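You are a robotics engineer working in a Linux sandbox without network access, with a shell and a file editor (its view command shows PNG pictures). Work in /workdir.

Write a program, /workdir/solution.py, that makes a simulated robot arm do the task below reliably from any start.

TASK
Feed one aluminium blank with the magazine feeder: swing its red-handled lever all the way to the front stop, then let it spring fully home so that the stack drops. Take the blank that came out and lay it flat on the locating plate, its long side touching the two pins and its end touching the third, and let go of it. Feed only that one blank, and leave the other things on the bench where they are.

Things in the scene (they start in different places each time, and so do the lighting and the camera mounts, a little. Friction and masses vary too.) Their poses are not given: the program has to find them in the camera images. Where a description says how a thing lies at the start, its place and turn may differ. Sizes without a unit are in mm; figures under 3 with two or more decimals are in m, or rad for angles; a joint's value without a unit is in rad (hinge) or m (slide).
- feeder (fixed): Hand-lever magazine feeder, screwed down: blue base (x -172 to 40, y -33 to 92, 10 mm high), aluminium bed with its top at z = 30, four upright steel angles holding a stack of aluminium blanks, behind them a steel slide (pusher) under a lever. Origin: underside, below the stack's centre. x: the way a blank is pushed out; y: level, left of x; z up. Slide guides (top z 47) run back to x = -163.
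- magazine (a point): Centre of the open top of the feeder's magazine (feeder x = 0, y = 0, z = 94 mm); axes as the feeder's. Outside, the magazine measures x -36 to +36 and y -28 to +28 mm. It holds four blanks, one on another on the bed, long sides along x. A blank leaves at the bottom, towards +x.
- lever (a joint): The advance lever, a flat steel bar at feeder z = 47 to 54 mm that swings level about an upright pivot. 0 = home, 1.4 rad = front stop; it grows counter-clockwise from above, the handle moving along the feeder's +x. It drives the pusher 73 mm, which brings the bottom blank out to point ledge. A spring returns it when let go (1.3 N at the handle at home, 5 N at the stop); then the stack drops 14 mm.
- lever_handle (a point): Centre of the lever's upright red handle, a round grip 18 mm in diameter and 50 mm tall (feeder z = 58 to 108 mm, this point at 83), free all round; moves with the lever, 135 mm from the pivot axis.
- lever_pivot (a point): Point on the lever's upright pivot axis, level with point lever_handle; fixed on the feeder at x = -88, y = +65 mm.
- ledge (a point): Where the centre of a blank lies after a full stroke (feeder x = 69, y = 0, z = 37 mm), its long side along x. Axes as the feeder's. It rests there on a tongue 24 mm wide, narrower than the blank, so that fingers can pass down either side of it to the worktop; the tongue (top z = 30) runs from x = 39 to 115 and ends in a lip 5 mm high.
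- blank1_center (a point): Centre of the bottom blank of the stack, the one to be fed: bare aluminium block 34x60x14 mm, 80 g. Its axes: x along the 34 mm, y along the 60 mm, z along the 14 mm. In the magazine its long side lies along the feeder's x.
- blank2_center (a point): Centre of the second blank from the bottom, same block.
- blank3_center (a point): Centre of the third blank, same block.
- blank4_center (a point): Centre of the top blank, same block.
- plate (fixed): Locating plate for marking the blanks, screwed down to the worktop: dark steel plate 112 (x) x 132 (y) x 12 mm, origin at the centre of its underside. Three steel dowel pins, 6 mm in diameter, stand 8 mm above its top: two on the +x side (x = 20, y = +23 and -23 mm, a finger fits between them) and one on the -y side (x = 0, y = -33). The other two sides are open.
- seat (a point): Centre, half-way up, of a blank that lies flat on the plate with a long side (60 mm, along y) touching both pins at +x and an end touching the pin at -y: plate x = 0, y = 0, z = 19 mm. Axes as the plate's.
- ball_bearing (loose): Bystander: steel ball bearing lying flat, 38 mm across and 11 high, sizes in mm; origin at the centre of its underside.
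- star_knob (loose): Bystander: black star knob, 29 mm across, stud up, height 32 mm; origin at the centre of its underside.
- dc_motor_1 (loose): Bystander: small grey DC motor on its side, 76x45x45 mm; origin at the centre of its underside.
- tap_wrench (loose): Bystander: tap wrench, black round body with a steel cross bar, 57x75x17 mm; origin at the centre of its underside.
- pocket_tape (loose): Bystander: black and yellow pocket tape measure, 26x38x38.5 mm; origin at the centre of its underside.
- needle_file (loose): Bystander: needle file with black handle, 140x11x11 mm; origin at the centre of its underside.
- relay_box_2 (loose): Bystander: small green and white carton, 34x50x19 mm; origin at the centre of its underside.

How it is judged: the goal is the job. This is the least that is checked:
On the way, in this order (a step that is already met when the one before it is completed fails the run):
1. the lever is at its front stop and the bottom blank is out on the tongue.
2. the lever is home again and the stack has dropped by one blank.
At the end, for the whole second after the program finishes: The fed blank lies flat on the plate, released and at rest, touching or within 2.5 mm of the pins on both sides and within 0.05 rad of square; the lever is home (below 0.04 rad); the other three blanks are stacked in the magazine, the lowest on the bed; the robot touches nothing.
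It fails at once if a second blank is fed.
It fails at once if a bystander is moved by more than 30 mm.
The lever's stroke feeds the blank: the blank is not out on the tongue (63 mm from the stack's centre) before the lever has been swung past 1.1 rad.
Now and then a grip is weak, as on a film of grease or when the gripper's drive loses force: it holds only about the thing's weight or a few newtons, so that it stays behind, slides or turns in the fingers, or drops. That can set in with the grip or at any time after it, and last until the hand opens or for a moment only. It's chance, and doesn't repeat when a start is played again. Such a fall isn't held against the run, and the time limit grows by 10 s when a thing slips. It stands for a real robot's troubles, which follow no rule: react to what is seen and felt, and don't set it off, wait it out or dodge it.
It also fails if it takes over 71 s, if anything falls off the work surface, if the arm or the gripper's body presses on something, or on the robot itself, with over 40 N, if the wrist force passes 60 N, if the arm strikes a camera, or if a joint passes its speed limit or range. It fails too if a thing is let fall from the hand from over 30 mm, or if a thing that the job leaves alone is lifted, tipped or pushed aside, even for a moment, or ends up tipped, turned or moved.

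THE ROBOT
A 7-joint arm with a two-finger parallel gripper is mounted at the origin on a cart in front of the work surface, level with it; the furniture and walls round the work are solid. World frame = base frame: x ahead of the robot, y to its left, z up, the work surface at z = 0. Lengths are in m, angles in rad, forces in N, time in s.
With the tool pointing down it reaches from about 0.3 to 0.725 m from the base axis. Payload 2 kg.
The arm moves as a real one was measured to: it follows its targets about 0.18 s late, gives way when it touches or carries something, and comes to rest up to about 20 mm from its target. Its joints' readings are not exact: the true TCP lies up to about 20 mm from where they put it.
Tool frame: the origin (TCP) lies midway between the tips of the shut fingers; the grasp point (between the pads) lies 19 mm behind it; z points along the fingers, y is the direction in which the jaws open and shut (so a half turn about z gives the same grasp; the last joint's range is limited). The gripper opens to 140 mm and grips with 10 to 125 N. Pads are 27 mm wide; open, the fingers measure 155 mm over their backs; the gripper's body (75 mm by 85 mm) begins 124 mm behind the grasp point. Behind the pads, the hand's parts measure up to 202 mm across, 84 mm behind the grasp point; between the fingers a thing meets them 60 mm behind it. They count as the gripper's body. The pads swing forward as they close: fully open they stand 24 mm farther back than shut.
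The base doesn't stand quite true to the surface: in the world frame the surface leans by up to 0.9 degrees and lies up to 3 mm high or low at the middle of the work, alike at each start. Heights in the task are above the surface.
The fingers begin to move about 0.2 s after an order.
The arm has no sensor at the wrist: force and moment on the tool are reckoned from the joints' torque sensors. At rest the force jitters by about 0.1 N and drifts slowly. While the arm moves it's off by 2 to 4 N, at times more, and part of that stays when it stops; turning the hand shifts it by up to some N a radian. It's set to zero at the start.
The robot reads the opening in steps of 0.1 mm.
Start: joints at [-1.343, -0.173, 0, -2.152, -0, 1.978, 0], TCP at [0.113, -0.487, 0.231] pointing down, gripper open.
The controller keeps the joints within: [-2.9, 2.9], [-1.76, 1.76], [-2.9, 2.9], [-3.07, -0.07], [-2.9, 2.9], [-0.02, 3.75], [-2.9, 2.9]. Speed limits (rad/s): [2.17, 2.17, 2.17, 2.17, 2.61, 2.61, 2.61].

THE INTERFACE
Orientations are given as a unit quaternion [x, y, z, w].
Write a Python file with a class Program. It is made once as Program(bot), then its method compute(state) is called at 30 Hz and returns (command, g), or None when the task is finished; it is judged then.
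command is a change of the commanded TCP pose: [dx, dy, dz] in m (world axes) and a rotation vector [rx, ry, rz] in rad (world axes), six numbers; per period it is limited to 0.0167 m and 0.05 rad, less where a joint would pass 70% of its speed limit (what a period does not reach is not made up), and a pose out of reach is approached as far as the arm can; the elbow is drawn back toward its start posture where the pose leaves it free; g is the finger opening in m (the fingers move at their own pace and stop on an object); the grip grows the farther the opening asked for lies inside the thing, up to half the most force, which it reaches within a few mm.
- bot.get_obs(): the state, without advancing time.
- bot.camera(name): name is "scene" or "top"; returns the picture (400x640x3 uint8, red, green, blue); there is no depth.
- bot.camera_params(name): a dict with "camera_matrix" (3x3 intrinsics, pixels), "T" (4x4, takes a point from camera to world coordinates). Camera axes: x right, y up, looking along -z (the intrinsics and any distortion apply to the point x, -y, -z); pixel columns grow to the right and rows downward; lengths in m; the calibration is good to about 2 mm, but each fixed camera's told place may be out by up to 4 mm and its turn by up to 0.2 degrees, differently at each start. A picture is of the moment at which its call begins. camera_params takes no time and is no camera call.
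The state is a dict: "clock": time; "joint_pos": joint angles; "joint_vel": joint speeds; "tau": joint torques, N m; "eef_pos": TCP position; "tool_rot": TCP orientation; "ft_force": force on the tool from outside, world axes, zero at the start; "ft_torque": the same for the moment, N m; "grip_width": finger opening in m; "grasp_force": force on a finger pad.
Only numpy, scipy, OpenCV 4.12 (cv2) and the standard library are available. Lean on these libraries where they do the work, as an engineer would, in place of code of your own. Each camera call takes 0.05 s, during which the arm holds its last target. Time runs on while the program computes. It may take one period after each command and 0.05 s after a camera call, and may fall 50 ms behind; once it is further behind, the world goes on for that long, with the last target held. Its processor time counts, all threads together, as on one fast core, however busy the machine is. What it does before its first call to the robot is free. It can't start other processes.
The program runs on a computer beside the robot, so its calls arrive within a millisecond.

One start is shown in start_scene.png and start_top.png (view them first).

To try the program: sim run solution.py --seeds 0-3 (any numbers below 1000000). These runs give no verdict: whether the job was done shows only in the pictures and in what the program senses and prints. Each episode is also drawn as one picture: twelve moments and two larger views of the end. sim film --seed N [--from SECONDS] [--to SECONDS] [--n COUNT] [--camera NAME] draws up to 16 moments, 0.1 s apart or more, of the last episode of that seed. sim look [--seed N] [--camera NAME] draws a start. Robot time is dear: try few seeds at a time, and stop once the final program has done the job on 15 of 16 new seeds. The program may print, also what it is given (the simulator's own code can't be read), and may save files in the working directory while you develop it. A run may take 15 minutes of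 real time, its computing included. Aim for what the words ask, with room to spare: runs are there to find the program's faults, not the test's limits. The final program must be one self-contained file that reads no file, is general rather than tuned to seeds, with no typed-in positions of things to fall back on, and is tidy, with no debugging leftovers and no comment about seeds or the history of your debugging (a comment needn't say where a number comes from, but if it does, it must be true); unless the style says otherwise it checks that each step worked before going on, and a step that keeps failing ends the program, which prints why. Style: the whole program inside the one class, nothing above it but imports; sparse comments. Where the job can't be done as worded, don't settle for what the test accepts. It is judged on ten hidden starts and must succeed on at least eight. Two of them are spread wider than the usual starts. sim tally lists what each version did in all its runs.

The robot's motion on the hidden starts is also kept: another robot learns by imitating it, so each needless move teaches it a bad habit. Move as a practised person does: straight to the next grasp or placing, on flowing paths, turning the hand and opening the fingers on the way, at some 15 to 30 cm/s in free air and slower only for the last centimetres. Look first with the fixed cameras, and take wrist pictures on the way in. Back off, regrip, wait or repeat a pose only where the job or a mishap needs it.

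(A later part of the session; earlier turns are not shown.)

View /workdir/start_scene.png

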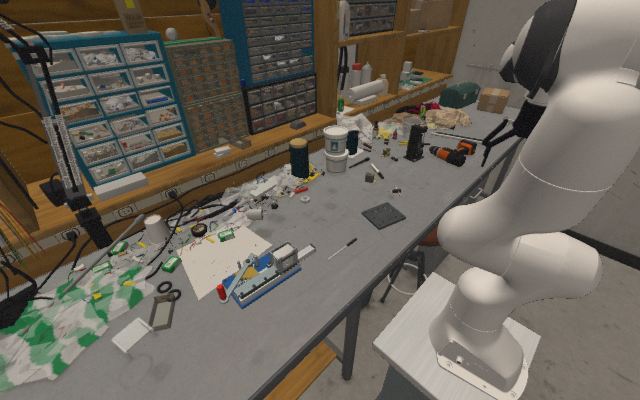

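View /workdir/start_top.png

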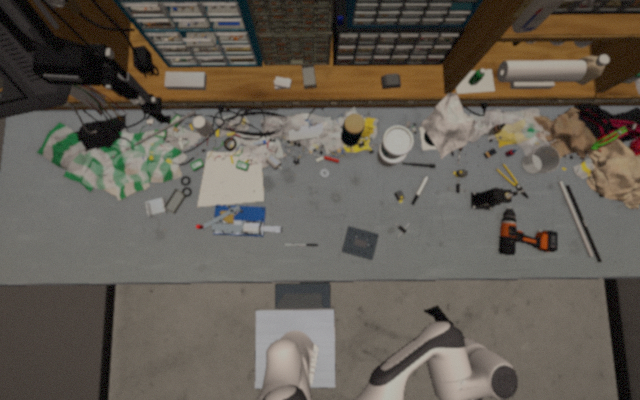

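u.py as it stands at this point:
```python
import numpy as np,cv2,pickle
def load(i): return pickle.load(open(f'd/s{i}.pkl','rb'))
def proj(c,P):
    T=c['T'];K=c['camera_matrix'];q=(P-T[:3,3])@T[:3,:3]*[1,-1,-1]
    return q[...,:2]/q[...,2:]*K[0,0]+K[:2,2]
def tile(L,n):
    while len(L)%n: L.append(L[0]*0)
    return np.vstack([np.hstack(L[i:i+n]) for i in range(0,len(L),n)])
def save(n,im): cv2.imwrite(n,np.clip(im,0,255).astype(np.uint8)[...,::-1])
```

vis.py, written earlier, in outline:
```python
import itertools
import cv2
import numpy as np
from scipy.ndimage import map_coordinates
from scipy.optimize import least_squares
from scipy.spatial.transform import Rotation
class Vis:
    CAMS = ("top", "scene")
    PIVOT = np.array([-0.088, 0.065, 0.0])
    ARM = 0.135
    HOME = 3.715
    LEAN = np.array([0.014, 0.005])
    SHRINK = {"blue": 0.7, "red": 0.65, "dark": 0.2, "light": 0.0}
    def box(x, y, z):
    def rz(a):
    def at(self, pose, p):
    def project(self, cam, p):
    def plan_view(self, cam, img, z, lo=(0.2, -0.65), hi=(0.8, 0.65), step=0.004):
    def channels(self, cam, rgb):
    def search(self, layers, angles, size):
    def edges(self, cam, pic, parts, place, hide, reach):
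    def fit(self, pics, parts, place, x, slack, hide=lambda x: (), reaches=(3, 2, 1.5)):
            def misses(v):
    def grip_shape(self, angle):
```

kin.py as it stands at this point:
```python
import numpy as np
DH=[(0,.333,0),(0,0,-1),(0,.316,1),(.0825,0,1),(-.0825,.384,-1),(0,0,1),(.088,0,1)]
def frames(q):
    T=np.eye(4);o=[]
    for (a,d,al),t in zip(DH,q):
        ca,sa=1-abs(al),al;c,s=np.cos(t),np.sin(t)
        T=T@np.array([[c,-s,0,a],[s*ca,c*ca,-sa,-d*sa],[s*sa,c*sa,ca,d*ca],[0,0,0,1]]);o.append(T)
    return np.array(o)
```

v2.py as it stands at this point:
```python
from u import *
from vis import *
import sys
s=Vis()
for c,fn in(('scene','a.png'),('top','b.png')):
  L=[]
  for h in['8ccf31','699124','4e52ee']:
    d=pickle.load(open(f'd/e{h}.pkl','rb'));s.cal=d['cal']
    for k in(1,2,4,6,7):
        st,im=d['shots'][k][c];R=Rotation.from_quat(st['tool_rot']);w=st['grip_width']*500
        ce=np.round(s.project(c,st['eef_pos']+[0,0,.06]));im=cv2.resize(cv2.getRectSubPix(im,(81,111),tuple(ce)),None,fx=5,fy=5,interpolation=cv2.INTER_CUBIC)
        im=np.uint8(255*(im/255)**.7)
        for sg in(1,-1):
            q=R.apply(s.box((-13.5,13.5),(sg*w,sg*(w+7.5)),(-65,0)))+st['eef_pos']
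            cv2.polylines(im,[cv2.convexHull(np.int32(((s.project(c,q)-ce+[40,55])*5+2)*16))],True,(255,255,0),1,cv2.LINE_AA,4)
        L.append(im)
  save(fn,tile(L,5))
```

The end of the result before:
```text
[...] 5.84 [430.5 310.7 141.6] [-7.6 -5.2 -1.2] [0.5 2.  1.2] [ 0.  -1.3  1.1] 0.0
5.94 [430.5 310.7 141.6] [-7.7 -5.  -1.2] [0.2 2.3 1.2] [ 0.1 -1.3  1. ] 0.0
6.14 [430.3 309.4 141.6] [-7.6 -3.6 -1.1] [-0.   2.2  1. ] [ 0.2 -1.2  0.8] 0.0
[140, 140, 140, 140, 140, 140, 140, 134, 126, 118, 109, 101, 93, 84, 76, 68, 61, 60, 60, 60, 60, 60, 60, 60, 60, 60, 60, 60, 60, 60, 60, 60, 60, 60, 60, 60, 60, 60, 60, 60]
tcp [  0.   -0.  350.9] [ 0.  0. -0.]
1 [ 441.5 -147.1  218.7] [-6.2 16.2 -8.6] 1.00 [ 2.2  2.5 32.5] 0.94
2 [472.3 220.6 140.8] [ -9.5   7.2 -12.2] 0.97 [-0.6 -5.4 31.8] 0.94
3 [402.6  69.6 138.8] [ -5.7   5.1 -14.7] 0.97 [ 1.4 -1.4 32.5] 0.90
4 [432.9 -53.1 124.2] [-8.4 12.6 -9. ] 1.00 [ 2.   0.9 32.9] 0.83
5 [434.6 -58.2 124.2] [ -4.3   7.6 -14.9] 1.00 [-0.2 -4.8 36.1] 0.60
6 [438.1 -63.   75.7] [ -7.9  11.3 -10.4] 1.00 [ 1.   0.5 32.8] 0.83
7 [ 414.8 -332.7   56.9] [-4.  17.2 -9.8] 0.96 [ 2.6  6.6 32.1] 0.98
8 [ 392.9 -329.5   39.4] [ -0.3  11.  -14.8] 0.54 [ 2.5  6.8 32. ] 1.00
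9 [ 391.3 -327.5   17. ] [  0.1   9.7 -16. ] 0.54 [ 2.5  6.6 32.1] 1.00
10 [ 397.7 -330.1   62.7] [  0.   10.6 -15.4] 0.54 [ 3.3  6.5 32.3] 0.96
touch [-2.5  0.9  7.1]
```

```bash
cd /workdir; cat > ba2.py <<'E'
from u import *
from vis import *
from kin import *
np.set_printoptions(precision=1,suppress=True,linewidth=200)
D=[]
a=np.linspace(0,2*np.pi,48,endpoint=False);ring=np.c_[np.cos(a),np.sin(a),0*a]
for h in['8ccf31','699124','4e52ee']:
    s=Vis();s.white={}
    d=pickle.load(open(f'd/e{h}.pkl','rb'));s.cal=d['cal'];E=[];F=d['F'];P=d['P']
    parts=[(s.box((-172,40),(-33,92),(0,10)),'blue',.2),(s.box((39,111),(-12,12),(30,)),'light',.15),(s.grip_shape(0),'red',.15)]
    hid=[s.box((-163,39),(-28,28),(10,47)),s.box((-36,36),(-28,28),(10,94)),s.box((-140,-55),(50,90),(10,56))]
    for c in s.CAMS:
        pic=s.channels(c,d['shots'][0][c][1])
        E.append((c,'F',None,s.edges(c,pic,parts,lambda p:s.at(F,p),[s.at(F,x) for x in hid],3)))
        E.append((c,'P',None,s.edges(c,pic,[(s.box((-56,56),(-66,66),(0,12)),'dark',.06)],lambda p:s.at(P,p),[],3)))
    for k in range(0,8):
        st,im=d['shots'][k]['scene'];R=Rotation.from_quat(st['tool_rot']);w=st['grip_width']*500
        bk=100-np.sqrt(1e4-(w-5)**2)
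        parts=[(s.box((-13.5,13.5),(sg*w,sg*(w+7.5)),(-65,-bk)),'dark',.15) for sg in(1,-1)]
        hid=[R.apply(s.box((-20,20),(sg*(w-5),sg*(w+20)),(-90,-55)))+st['eef_pos'] for sg in (1,-1)]
        pic=s.channels('scene',im);pl=lambda x,p:R.apply(p)+st['eef_pos']+x
        x,q=s.fit({'scene':pic},parts,pl,[0,0,-.008],[.03]*3,lambda x:[a+x for a in hid])
        if k:E.append(('scene','f',st,s.edges('scene',pic,parts,lambda p:pl(x,p),[a+x for a in hid],2)))
        st,im=d['shots'][k]['top'];pic=s.channels('top',im);cap=[(ring*.033+[0,0,-.43],'dark',.1)]
        y,q2=s.fit({'top':pic},cap,pl,[0,0,0],[.03]*3,reaches=(8,4,2))
        E.append(('top','c',st,s.edges('top',pic,cap,lambda p:pl(y,p),[],2.5)))
    D.append((s,F,P,[(c,k,st,e[e[:,7]>0]) for c,k,st,e in E],d['shots'][9]['scene'][0]))
def tool(st,dq,p,c):
    T=frames(st['joint_pos']+dq-c*st['tau'])[-1];return (p+np.array([0,0,.3509]))@T[:3,:3].T+T[:3,3]
def res(v,sj,show=False):
    g=v[:20];R=[g[:7]/.01,g[7:12]/.02,[g[12]/.001],g[13:16]/.002,g[16:]/.01]
    for i,(s,F,P,E,tc) in enumerate(D):
        w=v[20+25*i:45+25*i];R+=[w[6:12]/.002,w[12:18]/.0015,w[18:]/sj];dq=g[:7]+w[18:]
        def at(x,q):
            W=s.at(x,q);W[...,2]+=g[13]+g[14]*(W[...,0]-.55)+g[15]*W[...,1];return W
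        R.append([(tool(tc,dq,0,g[12])[2]-at(P,[-.025,.01,.012])[2])/.0005])
        for c,k,st,e in E:
            ci=s.CAMS.index(c);q=e[:,:3].copy()
            if k=='F':W=at(F+w[:3],q)
            if k=='P':W=at(P+w[3:6],q)
            if k=='c':W=tool(st,dq,q*[1+g[7]/.033,1+g[7]/.033,1]+[0,0,g[8]],g[12])
            if k=='f':
                u=(abs(q[:,1])-st['grip_width']/2)/.0075
                q[:,0]*=1+g[9]/.0135;q[:,1]+=np.sign(q[:,1])*((g[10]-g[16]*q[:,2]/.05)*u+g[11]*(1-u));W=tool(st,dq,q,g[12])
            K,T=s.cal[c];Q=(W-T[:3,3]-w[6+3*ci:9+3*ci])@(T[:3,:3]@Rotation.from_rotvec(w[12+3*ci:15+3*ci]).as_matrix())*[1,-1,-1]
            u=Q[:,:2]/Q[:,2:]*K[0,0]+K[:2,2]
            r=((u-e[:,5:7])*e[:,3:5]).sum(1);R.append(r*1.5)
            if show:print(k,np.linalg.lstsq(e[:,3:5],r)[0],end=' ')
        if show:print()
    return np.concatenate(R)
for sj in(1e-5,.004):
    r=least_squares(res,np.zeros(20+25*3),args=(sj,),loss='soft_l1',f_scale=1,x_scale='jac',max_nfev=15)
    print(r.cost,r.x[:7]*1e3,r.x[7:12]*1e3,r.x[12]*1e3,r.x[13:20]*1e3);print(r.x[20:].reshape(3,25)*1e3);res(r.x,sj,True)
E
OMP_NUM_THREADS=1 python3 ba2.py
```

```text
392.15878749878914 [ -0.3   1.8   7.4  -7.1  19.5 -12.  -10.7] [-0.2  7.  -0.2  0.1 -0. ] 0.052208002209910995 [ 0.4 -4.5  0.6  0.4  0.  -0.   0. ]
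[[  0.5   0.3 -10.7  -0.9  -0.3  -8.9  -1.5  -1.   -1.4   2.6   0.2  -0.8  -1.6   0.1   0.4   1.2   0.8   1.1  -0.    0.   -0.   -0.   -0.   -0.   -0. ]
 [ -1.3  -2.1   2.    1.   -5.1  -1.3   2.9  -1.6   0.5  -3.1  -0.    2.2  -0.7  -2.9   0.1   0.6  -0.9  -0.2   0.   -0.    0.    0.    0.    0.   -0. ]
 [  0.8  -4.6  -3.4  -3.1  -0.9   0.5   0.3   0.7  -3.2   0.   -2.4   2.1  -3.2  -1.4  -0.1   2.2  -1.3   1.2   0.    0.    0.   -0.    0.    0.   -0. ]]
F [-0.2 -0.1] P [0.1 0.1] F [ 0.1 -0.1] P [-0.1 -0. ] c [-0.1  0. ] f [-0.   0.1] c [-0.  -0.1] f [-0.1  0. ] c [0.1 0.2] f [ 0.1 -0. ] c [ 0. -0.] f [ 0. -0.] c [0. 0.] f [-0.  0.] c [0.  0.1] f [0.1 0.1] c [ 0.  -0.1] f [ 0.  -0.1] c [-0.2 -0.1] 
F [0.1 0.1] P [0. 0.] F [-0. -0.] P [-0. -0.] c [-0. -0.] f [ 0.3 -0.3] c [ 0.1 -0. ] f [0.  0.1] c [-0.1 -0.1] f [-0.1  0.1] c [-0.  -0.1] f [0.  0.1] c [0.1 0.1] f [-0.   0.1] c [-0.1  0.1] f [ 0.  -0.1] c [-0. -0.] f [0.1 0.1] c [ 0.1 -0.1] 
F [0.1 0. ] P [-0.  0.] F [-0.1  0. ] P [-0. -0.] c [ 0.3 -0. ] f [-0.1  0. ] c [-0.1  0.1] f [ 0.  -0.2] c [-0.1 -0.1] f [-0.1  0. ] c [0.1 0. ] f [ 0.1 -0. ] c [-0.   0.3] f [-0.  0.] c [-1.6  0.3] f [ 0. -0.] c [-0.3  0. ] f [ 0.1 -0.1] c [ 0.  -0.1] 
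390.6456917922674 [ -0.5   2.    7.4  -6.8  19.1 -11.4 -10.4] [-0.2  7.1 -0.3  0.1 -0. ] 0.04921878797553596 [ 0.4 -3.9  0.7  0.4 -0.   0.  -0. ]
[[  0.3  -0.5 -10.7  -1.2  -0.8  -9.3  -0.9  -1.   -1.2   2.6  -0.5  -1.2  -2.1  -0.3  -0.1   1.3   0.6   0.6  -0.2  -0.1  -0.3   0.   -0.2  -2.9  -0.1]
 [ -1.   -1.7   2.2   1.4  -4.7  -0.9   2.6  -1.7   0.6  -3.    0.4   2.3  -0.3  -2.5   0.4   0.6  -0.8   0.    0.4   0.    0.4  -0.1   1.1   0.1  -0.2]
 [  0.8  -4.2  -3.2  -3.   -0.6   0.8   0.3   0.5  -3.6   0.1  -2.1   2.1  -3.2  -1.1   0.2   2.   -1.2   1.3  -0.3   0.4   0.9  -0.8   0.5   1.1  -0.9]]
F [-0.2 -0.1] P [0.1 0.1] F [ 0.  -0.1] P [-0.1 -0. ] c [-0.1  0. ] f [-0.   0.1] c [ 0.  -0.1] f [-0.1 -0. ] c [0.  0.2] f [ 0.1 -0. ] c [ 0. -0.] f [0. 0.] c [0. 0.] f [-0.  0.] c [0.  0.1] f [0.1 0.1] c [ 0.  -0.1] f [0. 0.] c [-0.2 -0.2] 
F [0.1 0. ] P [-0.  0.] F [-0. -0.] P [ 0. -0.] c [ 0. -0.] f [ 0.3 -0.4] c [ 0.  -0.1] f [0.  0.1] c [-0.1 -0.1] f [-0.1  0.1] c [-0.  -0.1] f [0.  0.1] c [0.1 0.1] f [-0.   0.1] c [-0.1  0.1] f [ 0.  -0.1] c [-0. -0.] f [0.1 0.1] c [ 0.1 -0.1] 
F [0.1 0. ] P [-0.  0.] F [-0.1  0. ] P [-0. -0.] c [ 0.4 -0. ] f [-0.1  0. ] c [-0.1  0. ] f [ 0.  -0.2] c [-0.  -0.1] f [-0.1 -0. ] c [0.1 0. ] f [ 0.1 -0. ] c [-0.1  0.3] f [0. 0.] c [-1.6  0.3] f [ 0. -0.] c [-0.3  0. ] f [ 0.1 -0.1] c [-0. -0.]
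```

```bash
cd /workdir; sed -i 's|\[g\[12\]/.001\],g\[13:16\]/.002|[g[12]/1e-7],g[13:16]/.0007|; s/for sj in(1e-5,.004)/for sj in(1e-5,)/' ba2.py; OMP_NUM_THREADS=1 python3 ba2.py | head -1
cat > solution.py <<'E'
import itertools

import cv2
import numpy as np
from scipy.interpolate import BSpline
from scipy.ndimage import map_coordinates
from scipy.optimize import least_squares
from scipy.spatial.transform import Rotation


class Program:
    """Feeds one blank with the lever, then seats it against the pins of the locating plate."""

    class Failed(Exception):
        pass

    CAMS = ("top", "scene")
    # Modified DH rows: a, d, sin(alpha).
    LINKS = ((0, 0.333, 0), (0, 0, -1), (0, 0.316, 1), (0.0825, 0, 1), (-0.0825, 0.384, -1), (0, 0, 1),
             (0.088, 0.3509, 1))
    # Calibration of the cell, fitted to pictures and touches.
    JOINT_ZERO = np.array([-0.3, 1.8, 7.4, -7.1, 19.5, -12.0, -10.7]) / 1000
    BENCH = Rotation.from_rotvec([0.005, -0.013, 0]).as_matrix()
    BENCH_Z = -0.0054
    EDGE_BIAS = {"blue": 0.7, "red": 0.65, "dark": 0.2, "light": 0.0}
    # Parts of the estimated state; a thing's pose is (x, y, yaw) on the bench.
    FEEDER, PLATE, JOINTS = slice(0, 3), slice(3, 6), slice(6, 13)
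    MOUNT = {"top": slice(13, 19), "scene": slice(19, 25)}

    PIVOT = np.array([-0.088, 0.065, 0])
    LEVER, HOME_HEADING, STROKE = 0.135, 3.715, 1.4
    PINS = np.array([[20, 23, 20], [20, -23, 20], [0, -33, 20]]) / 1000
    FORK, OPEN, SHUT = 0.036, 0.056, 0.026
    BITE = 0.0045
    LAG, GAIN, ACCEL = 0.2, 3.0, 0.7
    CELL = 0.004

    def __init__(self, bot):
        cv2.setNumThreads(1)
        self.bot = bot
        self.cal = {cam: bot.camera_params(cam) for cam in self.CAMS}
        self.white, self.first = {}, {}
        self.x = np.zeros(25)
        self.x[self.JOINTS] = self.JOINT_ZERO
        self.info = np.diag(1 / np.array([0.05, 0.05, 0.5] * 2 + [0.001] * 7 + ([0.002] * 3 + [0.0016] * 3) * 2))
        self.state = bot.get_obs()
        pos, rot = self.hand()
        self.ref = np.r_[pos, np.arctan2(rot[1, 0], rot[0, 0])]
        self.sent_pos, self.sent_rot = pos, Rotation.from_matrix(rot)
        self.trail = [np.r_[self.state["clock"], self.ref]]
        self.trim = np.zeros(6)
        self.free = np.eye(3)
        self.opening = self.state["grip_width"]
        self.dt = 1 / 30
        self.steps = self.job()

    def compute(self, state):
        self.dt = np.clip(state["clock"] - self.state["clock"], 1 / 30, 0.06)
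        self.state = state
        try:
            next(self.steps)
        except StopIteration:
            return None
        except self.Failed as why:
            print("Stopped:", why)
            return None
        return self.servo(), self.opening

    # The job

    def job(self):
        self.survey()
        yield from self.feed()
        blank = self.ledge()
        for _ in range(4):
            if (yield from self.pick(blank)) and (yield from self.place()):
                print("The blank is seated.")
                return
            blank = yield from self.find_blank()
            if self.is_seated(blank, 0.0015, 0.035):
                print("The blank is seated.")
                return
            yield from self.reach_over(blank)
        raise self.Failed("the blank could not be seated in four tries")

    def feed(self):
        """Swing the lever to its stop, lift off so that it springs home, and go on towards the ledge."""
        self.opening = self.FORK
        start, goal = self.ref, self.fork(0)
        bow = (start + goal) / 2
        bow[:2] *= max(1, 0.45 / np.hypot(*bow[:2]))
        bow[2] = start[2]
        path = self.curve(bow, self.above(goal, 0.11), self.above(goal, 0.04), goal)
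        yield from self.glide(path, aim=lambda: self.fork(0), look=0.075, until=self.bump(12))
        if self.hand()[0][2] > goal[2] + 0.015:
            raise self.Failed("the fingers did not get down round the handle")

        arc = [self.fork(a) for a in np.linspace(0.1, self.STROKE + 0.03, 14)]
        rest = self.force()
        yield from self.glide(self.curve(*arc), speed=0.18, until=self.bump(25))
        along = self.rz(self.x[self.FEEDER][2] + self.HOME_HEADING + self.STROKE)[:, 1]
        trim = self.trim.copy()
        pressed = yield from self.press([along], [12], rest)
        pad = self.local(self.x[self.FEEDER], self.hand()[0]) - self.PIVOT
        angle = np.arctan2(pad[1], pad[0]) % (2 * np.pi) - self.HOME_HEADING - (self.FORK / 2 - 0.009) / self.LEVER
        self.note("stop", pressed, angle)
        if not pressed or angle < self.STROKE - 0.06:
            raise self.Failed("the lever did not reach its front stop")

        self.free = np.eye(3)
        self.ref[:3] = self.hand()[0]
        grasp = self.grasp(self.ledge())
        over = np.r_[grasp[:2], 0.135, grasp[3]]
        path = self.curve(self.above(self.ref, 0.025), self.above(self.ref, 0.055), over, self.above(grasp, 0.06))
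        yield from self.glide(path, end=0.12, creep=0)
        self.check_fed()

    def check_fed(self):
        pic = self.look("scene")

    def pick(self, blank):
        grasp = self.grasp(blank)
        yield from self.glide(self.curve(grasp), aim=self.ledge, look=0.06, until=self.bump(12), start=0.12)
        yield from self.wait(0.6, lambda: np.linalg.norm(self.hand()[0] - self.ref[:3]) < 0.004)
        self.opening = self.SHUT
        yield from self.wait(1, lambda: self.state["grip_width"] < 0.037)
        self.free = np.zeros((3, 3))
        yield from self.wait(0.6, lambda: self.state["grasp_force"] > 30)
        self.note("grip", self.local(self.x[self.FEEDER], self.hand()[0]))
        self.free = np.eye(3)
        return self.holding()

    def place(self):
        def spot():
            plate = self.x[self.PLATE]
            return np.r_[self.at(plate, [-0.005, 0.003, 0.021 - self.BITE]), self.hand_yaw(plate[2] + np.pi / 2)]

        goal = spot()
        path = self.curve(self.above(self.ref, 0.015), np.r_[self.ref[:2], 0.075, self.ref[3]],
                          np.r_[goal[:2], 0.075, goal[3]], self.above(goal, 0.025), goal)
        bump = self.bump(12)
        yield from self.glide(path, aim=spot, look=0.06, until=lambda: bump() or not self.holding())
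        if not self.holding():
            return False
        ex, ey, ez = self.rz(self.x[self.PLATE][2]).T
        rest = self.force()
        self.note("over", self.local(self.x[self.PLATE], self.hand()[0]))
        yield from self.press([-ez], [3], rest, speed=0.02)
        self.note("down", self.local(self.x[self.PLATE], self.hand()[0]))
        trim = self.trim.copy()
        yield from self.press([ex, -ey], [7, 7], rest)
        self.note("pins", self.local(self.x[self.PLATE], self.hand()[0]))
        ease = (trim - self.trim) * 0.6 / 6
        for _ in range(6):
            self.trim += ease
            yield
        self.opening = self.OPEN
        yield from self.wait(1, lambda: self.state["grip_width"] > 0.042)
        self.note("open", self.local(self.x[self.PLATE], self.hand()[0]))
        self.ref[:3], self.trim, self.free = self.hand()[0], trim, np.eye(3)
        yield from self.glide(self.curve(self.above(self.ref, 0.1)), creep=0)
        yield from self.wait(self.LAG)
        self.look("scene")
        return True

    def holding(self):
        return 0.031 < self.state["grip_width"] < 0.037

    # Hand poses: (x, y, z, yaw) in the bench's frame

    def fork(self, angle):
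        """Fingers astride the handle. The hand turns less than the lever, which keeps it off the magazine."""
        feeder = self.x[self.FEEDER]
        yaw = self.hand_yaw(feeder[2]) + 0.75 + 0.4 * angle
        return np.r_[self.at(feeder, self.handle(angle, 0.088)), yaw]

    def ledge(self):
        feeder = self.x[self.FEEDER]
        return np.r_[self.at(feeder, [0.069, 0, 0.037]), feeder[2]]

    def grasp(self, blank):
        yaw = self.hand_yaw(blank[3])
        return np.r_[blank[:3] + self.rz(yaw) @ [0.002, 0, -self.BITE], yaw]

    @staticmethod
    def hand_yaw(yaw):
        return yaw % np.pi - np.pi

    @staticmethod
    def above(pose, height):
        return pose + [0, 0, height, 0]

    # Motion

    def servo(self):
        """Command the reference plus a trim that integrates away the arm's friction and sag."""
        now = self.state["clock"]
        self.trail = self.trail[-15:] + [np.r_[now, self.ref]]
        times, *columns = np.transpose(self.trail)
        due = np.array([np.interp(now - self.LAG, times, c) for c in columns])
        pos, rot = self.hand()
        turn = (self.down(due[3]) * Rotation.from_matrix(rot).inv()).as_rotvec()
        error = np.r_[self.free @ (due[:3] - pos), turn]
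        limit = np.repeat([0.06, 0.15], 3)
        self.trim = np.clip(self.trim + self.GAIN * self.dt * error, -limit, limit)
        move = self.ref[:3] + self.trim[:3] - self.sent_pos
        turn = (Rotation.from_rotvec(self.trim[3:]) * self.down(self.ref[3]) * self.sent_rot.inv()).as_rotvec()
        move /= max(1, np.linalg.norm(move) / 0.016)
        turn /= max(1, np.linalg.norm(turn) / 0.049)
        self.sent_pos = self.sent_pos + move
        self.sent_rot = Rotation.from_rotvec(turn) * self.sent_rot
        return np.r_[self.BENCH @ move, self.BENCH @ turn]

    def curve(self, *poses):
        """A path from the present reference to the last pose, rounding off the corners at the others."""
        points = np.array([self.ref, *poses])
        k = min(2, len(poses))
        knots = np.r_[[0] * k, np.linspace(0, 1, len(points) - k + 1), [1] * k]
        return BSpline(knots, points, k)(np.linspace(0, 1, 200))

    def glide(self, path, speed=0.28, start=0, end=0.04, creep=0.012, aim=None, look=0, until=None):
        """Follow a path. Within `look` of its end, sight the hand and bend the path as aim() shifts."""
        legs = np.diff(path, axis=0)
        way = np.r_[0, np.cumsum(np.maximum(np.linalg.norm(legs[:, :3], axis=1), 0.2 * abs(legs[:, 3])))]
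        cams = list(self.CAMS) if look else []
        planned = aim() if aim else None
        done, v, shift = 0, start, np.zeros(4)
        while done < way[-1]:
            if until and until():
                return False
            left = way[-1] - done
            if cams and left < look:
                self.look(cams.pop(0))
            if aim:
                shift += 0.4 * (aim() - planned - shift)
            v = min(speed, v + self.ACCEL * self.dt, np.sqrt(end ** 2 + self.ACCEL * max(left - creep, 0)))
            done += v * self.dt
            self.ref = np.array([np.interp(done, way, c) for c in path.T]) + shift
            yield
        return True

    def press(self, directions, forces, rest, speed=0.035):
        """Lean along each direction until it is resisted with the given force."""
        directions = np.array(directions)
        self.free = self.free - directions.T @ directions
        for _ in range(60):
            short = directions @ (rest - self.force()) < forces
            if not short.any():
                return True
            self.trim[:3] += speed * self.dt * short @ directions
            yield
        return False

    def wait(self, seconds, until=lambda: False):
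        deadline = self.state["clock"] + seconds
        while self.state["clock"] < deadline and not until():
            yield

    def bump(self, limit):
        rest = self.force()
        return lambda: np.linalg.norm(self.force() - rest) > limit

    def force(self):
        return self.state["ft_force"] @ self.BENCH

    # Geometry

    @staticmethod
    def rz(angle):
        c, s = np.cos(angle), np.sin(angle)
        return np.array([[c, -s, 0], [s, c, 0], [0, 0, 1]])

    @staticmethod
    def down(yaw):
        return Rotation.from_euler("xz", [np.pi, yaw])

    @staticmethod
    def box(x, y, z):
        return np.array(list(itertools.product(x, y, z))) / 1000

    @staticmethod
    def ring(radius, count):
        a = np.linspace(0, 2 * np.pi, count, endpoint=False)
        return radius * np.c_[np.cos(a), np.sin(a), np.zeros(count)]

    def at(self, pose, points):
        return np.asarray(points) @ self.rz(pose[2]).T + [pose[0], pose[1], 0]

    def local(self, pose, points):
        return (points - np.r_[pose[:2], 0]) @ self.rz(pose[2])

    def handle(self, angle, z):
        return self.PIVOT + self.rz(self.HOME_HEADING + angle) @ [self.LEVER, 0, z]

    def handle_shape(self):
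        return np.vstack([self.ring(0.009, 12) + self.handle(0, z) for z in (0.058, 0.107)])

    def kinematics(self, joints):
        frame = np.eye(4)
        for (a, d, sa), c, s in zip(self.LINKS, np.cos(joints), np.sin(joints)):
            ca = 1 - abs(sa)
            frame = frame @ [[c, -s, 0, a], [s * ca, c * ca, -sa, -d * sa], [s * sa, c * sa, ca, d * ca], [0, 0, 0, 1]]
        return frame[:3, 3] @ self.BENCH, self.BENCH.T @ frame[:3, :3]

    def hand(self):
        return self.kinematics(self.state["joint_pos"] + self.x[self.JOINTS])

    def projection(self, cam, x):
        told, error = np.asarray(self.cal[cam]["T"]), x[self.MOUNT[cam]]
        axes = told[:3, :3] @ cv2.Rodrigues(error[3:])[0] * [1, -1, -1]
        return self.cal[cam]["camera_matrix"] @ axes.T @ np.c_[self.BENCH, -told[:3, 3] - error[:3]]

    def pixels(self, cam, points, x=None):
        matrix = self.projection(cam, self.x if x is None else x)
        q = points @ matrix[:, :3].T + matrix[:, 3]
        return q[..., :2] / q[..., 2:]

    # Vision

    def survey(self):
        """Find the feeder and the plate."""
        self.first = {cam: self.picture(cam) for cam in self.CAMS}
        top = self.first["top"]
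        middle, size = np.array([0.5, 0]), (131, 341)
        blue = np.minimum(top["blue"], 0.5)
        patch = self.peak(cv2.blur(self.plan("top", blue, 0.01, middle, size), (15, 15)), middle)[1]
        self.x[self.FEEDER] = self.search(
            [(self.plan("top", blue, 0.01, patch, (121, 121)),
              [(-184, 52, -45, 104, -0.5), (-172, 40, 30, 92, 1), (-150, -70, 25, 80, 0)]),
             (self.plan("top", np.minimum(top["red"], 0.4), 0.095, patch, (121, 121)),
              [(-226, -178, -32, 16, -8), (-214, -190, -20, 4, 24)])], patch, 115, 2 * np.pi)[1]
        self.x[self.PLATE] = self.search(
            [(self.plan("top", np.clip(1 - top["light"], 0, 0.2), 0.012, middle, size),
              [(-72, 72, -82, 82, -1.5), (-56, 56, -66, 66, 1), (-20, 20, -32, 32, 0)])], middle, 57, np.pi)[1]

        feeder = [(self.box((-172, 40), (-33, 92), (0, 10)), "blue", 0.15),
                  (self.box((39, 111), (-12, 12), (30,)), "light", 0.1), (self.handle_shape(), "red", 0.12)]
        works = [self.box((-163, 39), (-28, 28), (10, 47)), self.box((-36, 36), (-28, 28), (10, 94)),
                 self.box((-140, -55), (50, 90), (10, 56))]
        plate = [(self.box((-56, 56), (-66, 66), (0, 12)), "dark", 0.05)]
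        for name, part, shape, hide in (("feeder", self.FEEDER, feeder, works), ("plate", self.PLATE, plate, [])):
            seen = [self.update(cam, self.first[cam], shape, hide, lambda x, p: self.at(x[part], p), (4, 2.5, 2))
                    for cam in self.CAMS]
            if not any(seen):
                raise self.Failed(f"the {name} was not found")
        self.sight_hand("top", top, self.state)

    def look(self, cam):
        state = self.bot.get_obs()
        pic = self.picture(cam)
        self.sight_hand(cam, pic, state)
        return pic

    def sight_hand(self, cam, pic, state):
        """Tie a camera to the arm: by the wrist's dark cap from above, by the fingers from the side."""
        def place(x, points):
            pos, rot = self.kinematics(state["joint_pos"] + x[self.JOINTS])
            return points @ rot.T + pos

        if cam == "top":
            shape, hide = [(self.ring(0.0328, 48) - [0, 0, 0.423], "dark", 0.1)], []
        else:
            w = state["grip_width"] * 500
            tip = np.sqrt(100 ** 2 - (w - 5) ** 2) - 100
            shape = [(self.box((-13.5, 13.5), (s * w, s * (w + 7.7)), (-65, tip)), "dark", 0.15) for s in (1, -1)]
            hide = [self.box((-20, 20), (s * (w - 5), s * (w + 20)), (-90, -55)) for s in (1, -1)]
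            if self.opening == self.SHUT:
                hide.append(self.box((-32, 30), (-17, 17), (-12, 3)))
        self.update(cam, pic, shape, hide, place, (4, 2))

    def picture(self, cam):
        """Colour features of a new picture, scaled so that the bench is a neutral 1."""
        rgb = np.float32(self.bot.camera(cam))
        if cam not in self.white:
            self.white[cam] = np.median(self.plan(cam, rgb, 0, (0.5, 0), (71, 201)), (0, 1))
        r, g, b = (c / w for c, w in zip(cv2.split(rgb), self.white[cam]))
        grey = (r + g + b) / 3
        return {"light": grey, "dark": -grey, "blue": np.maximum(b - r, 0), "red": np.maximum(r - g - abs(g - b), 0)}

    def plan(self, cam, image, z, centre, size):
        """The image laid onto the level z, with rows along x and columns along y."""
        x, y = centre - self.CELL * (np.array(size) // 2)
        warp = self.projection(cam, self.x) @ [[0, self.CELL, x], [self.CELL, 0, y], [0, 0, z], [0, 0, 1]]
        return cv2.warpPerspective(image, warp, size[::-1], flags=cv2.INTER_LINEAR | cv2.WARP_INVERSE_MAP)

    def peak(self, view, centre):
        _, value, _, cell = cv2.minMaxLoc(view)
        return value, centre + self.CELL * (cell[::-1] - np.array(view.shape) // 2)

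    def search(self, layers, centre, size, span):
        """Score and pose of the best match of weighted rectangles (in mm) to plan views."""
        half, o = size // 2, size * 2
        pattern = np.zeros((size * 4, size * 4, len(layers)), np.float32)
        for k, (_, rectangles) in enumerate(layers):
            for x0, x1, y0, y1, weight in rectangles:
                pattern[o + x0:o + x1, o + y0:o + y1, k] = weight
        pattern = cv2.resize(pattern, (size, size), interpolation=cv2.INTER_AREA)
        pattern /= pattern[pattern > 0].sum()
        views = cv2.copyMakeBorder(np.dstack([view for view, _ in layers]), *[half] * 4, cv2.BORDER_CONSTANT)
        found = []
        for yaw in np.arange(-span / 2, span / 2, 0.1):
            turned = cv2.warpAffine(pattern, cv2.getRotationMatrix2D((half, half), np.degrees(yaw), 1), (size, size))
            score, place = self.peak(cv2.matchTemplate(views, turned, cv2.TM_CCORR), centre)
            found.append((score, np.r_[place, yaw]))
        return max(found, key=lambda f: f[0])

    def update(self, cam, pic, shape, hide, place, reaches):
        """Kalman update of the state with one outline; an outline that matches badly is left out."""
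        x, info, share = self.fit({cam: pic}, shape, hide, lambda c, v, p: self.pixels(c, place(v, p), v),
                                  self.x, self.info, reaches)
        self.note("upd", cam, share, np.linalg.norm(self.info @ (x - self.x)), (x - self.x)[:6])
        if share < 0.5 or np.linalg.norm(self.info @ (x - self.x)) > 6:
            return False
        self.x, self.info = x, info
        return True

    def fit(self, pics, shape, hide, draw, prior, info, reaches):
        """Fit x so that draw(cam, x, shape) lies on the pictures' edges: x, root information, share matched."""
        def misses(v):
            return np.concatenate([((draw(cam, v, e[:, :3]) - e[:, 5:7]) * e[:, 3:5]).sum(1)[e[:, 7] > 0]
                                   for cam, e in edges.items()])

        x = prior
        for reach in reaches:
            edges = {cam: self.edges(pic, shape, hide, lambda p: draw(cam, x, p), reach) for cam, pic in pics.items()}
            weight = 1.5 / np.hypot(1, misses(x) / (0.25 * reach if x is not prior else reach))
            result = least_squares(lambda v: np.r_[weight * misses(v), info @ (v - prior)], x, method="lm",
                                   x_scale="jac", max_nfev=2)
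            x = result.x
        share = np.sum(abs(misses(x)) < 0.8) / max(1, sum(map(len, edges.values())))
        return x, np.linalg.qr(result.jac, mode="r"), share

    def edges(self, pic, shape, hide, draw, reach):
        """One row for each visible outline point: model point, normal, the edge's pixel, whether it was found."""
        covers = [cv2.convexHull(np.float32(draw(h))) for h in hide]
        steps = np.arange(-reach, reach + 0.01, 0.25)
        rows = []
        for corners, feature, least in shape:
            px = draw(corners)
            hull = cv2.convexHull(np.float32(px), returnPoints=False).ravel()
            points, normals = [], []
            for i, j in zip(hull, np.roll(hull, -1)):
                du, dv = px[j] - px[i]
                length = np.hypot(du, dv)
                n = max(1, int(length / 1.5))
                points += [corners[i] + (corners[j] - corners[i]) * (k + 1) / (n + 1) for k in range(n)]
                normals += [[dv / length, -du / length]] * n
            points, normals = np.array(points), np.array(normals)
            px = draw(points)
            visible = [all(cv2.pointPolygonTest(c, tuple(p), True) < -1.5 for c in covers) for p in px]
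            inner, outer = (self.sample(pic[feature], px[:, None] + normals[:, None] * (steps[:, None] + s))
                            for s in (-0.75, 0.75))
            drop = inner - outer
            best, most = steps[drop.argmax(1)], drop.max(1)
            w = np.maximum(drop - 0.6 * most[:, None], 0) * (abs(steps - best[:, None]) < 1.3) + 1e-9
            seen = px + normals * (w @ steps / w.sum(1) + self.EDGE_BIAS[feature])[:, None]
            rows.append(np.c_[points, normals, seen, (most > least) & (abs(best) < reach)][visible])
        return np.vstack(rows)

    @staticmethod
    def sample(image, px):
        return map_coordinates(image, px.T[::-1], order=1, mode="nearest").T

    def note(self, *a):
        pass
E
cat > off.py <<'E'
from u import *
import time,solution,glob
np.set_printoptions(precision=4,suppress=True,linewidth=200)
class B:
    def __init__(s,d):s.d=d
    def camera(s,c):return s.d[c][0][0]
    def camera_params(s,c):return s.d[c][1]
    def get_obs(s):return s.d['st']
for i in range(12):
    p=solution.Program(B(load(i)));N=[];p.note=lambda *a:N.append('%.2f/%.1f'%a[2:4]);t=time.time();p.survey();print(i,'%.2f'%(time.time()-t),p.x[:6],*N)
    P=p.x[3:6]
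    print('    pins',[np.round(p.sample(cv2.GaussianBlur(p.first[c]['light'],(0,0),.6),p.pixels(c,p.at(P+[0,0,a],p.PINS))).sum(),2) for c in p.CAMS for a in(0,np.pi)])
E
OMP_NUM_THREADS=1 python3 off.py
```

```text
394.6518415057783 [ -0.8   3.6   7.9  -7.7  19.8 -13.  -10.9] [-0.2  7.4 -0.3  0.2 -0. ] 3.387465533688375e-07 [ 0.5 -0.5  0.1  0.4 -0.  -0.   0. ]
0 0.32 [ 0.5908  0.1129 -1.6833  0.4148 -0.1229  0.3547] 0.92/0.2 0.95/2.6 1.00/0.2 1.00/1.8 0.40/0.9
    pins [np.float32(2.3), np.float32(2.01), np.float32(2.34), np.float32(1.94)]
1 0.32 [ 0.4745  0.1122 -1.3942  0.6122 -0.2478 -0.1128] 0.96/0.2 0.88/1.2 0.99/0.1 1.00/2.0 0.65/1.6
    pins [np.float32(2.22), np.float32(1.98), np.float32(2.2), np.float32(1.9)]
2 0.32 [ 0.4603  0.0222 -1.7391  0.4188 -0.3314  0.2175] 0.95/0.2 0.93/2.8 1.00/0.2 1.00/1.7 0.65/0.7
    pins [np.float32(2.16), np.float32(1.78), np.float32(2.32), np.float32(1.76)]
3 0.33 [ 0.5236  0.0953 -1.6329  0.4921 -0.2713  0.0704] 0.92/0.1 0.94/1.7 1.00/0.2 1.00/1.0 0.67/0.9
    pins [np.float32(2.16), np.float32(1.93), np.float32(1.94), np.float32(1.74)]
4 0.33 [ 0.5679  0.1144 -1.7409  0.6484 -0.1913 -0.2906] 0.91/0.4 0.96/1.0 0.99/0.3 1.00/1.0 0.52/2.2
    pins [np.float32(2.09), np.float32(1.79), np.float32(1.93), np.float32(1.9)]
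5 0.31 [ 0.6114  0.0468 -1.6592  0.5697 -0.2763 -0.3422] 0.92/0.2 0.92/1.3 0.99/0.4 1.00/1.6 0.71/1.2
    pins [np.float32(2.09), np.float32(1.74), np.float32(1.87), np.float32(1.75)]
6 0.32 [ 0.5367  0.2289 -1.7     0.599  -0.3333  0.3592] 0.91/0.5 0.95/2.0 0.97/0.2 1.00/1.2 0.67/1.1
    pins [np.float32(2.07), np.float32(1.88), np.float32(2.23), np.float32(1.85)]
7 0.34 [ 0.6054  0.0666 -1.6816  0.4333 -0.2823 -0.3608] 0.90/0.3 0.96/2.0 0.99/0.3 1.00/1.3 0.60/1.1
    pins [np.float32(2.14), np.float32(1.73), np.float32(2.03), np.float32(1.88)]
8 0.31 [ 0.4394  0.1271 -1.4606  0.5757 -0.3646 -0.1721] 0.92/0.2 0.92/0.9 1.00/0.4 1.00/0.5 0.60/1.5
    pins [np.float32(2.11), np.float32(1.75), np.float32(2.14), np.float32(1.86)]
9 0.31 [ 0.597   0.1337 -1.7712  0.4506 -0.0743  0.008 ] 0.93/0.4 0.96/2.5 0.99/0.2 1.00/1.5 0.69/0.8
    pins [np.float32(2.11), np.float32(1.75), np.float32(2.25), np.float32(1.72)]
Traceback (most recent call last):
  File "/workdir/off.py", line 10, in <module>
    p=solution.Program(B(load(i)));N=[];p.note=lambda *a:N.append('%.2f/%.1f'%a[2:4]);t=time.time();p.survey();print(i,'%.2f'%(time.time()-t),p.x[:6],*N)
                                                                                                    ~~~~~~~~^^
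  File "/workdir/solution.py", line 345, in survey
    raise self.Failed(f"the {name} was not found")
solution.Program.Failed: the feeder was not found
```

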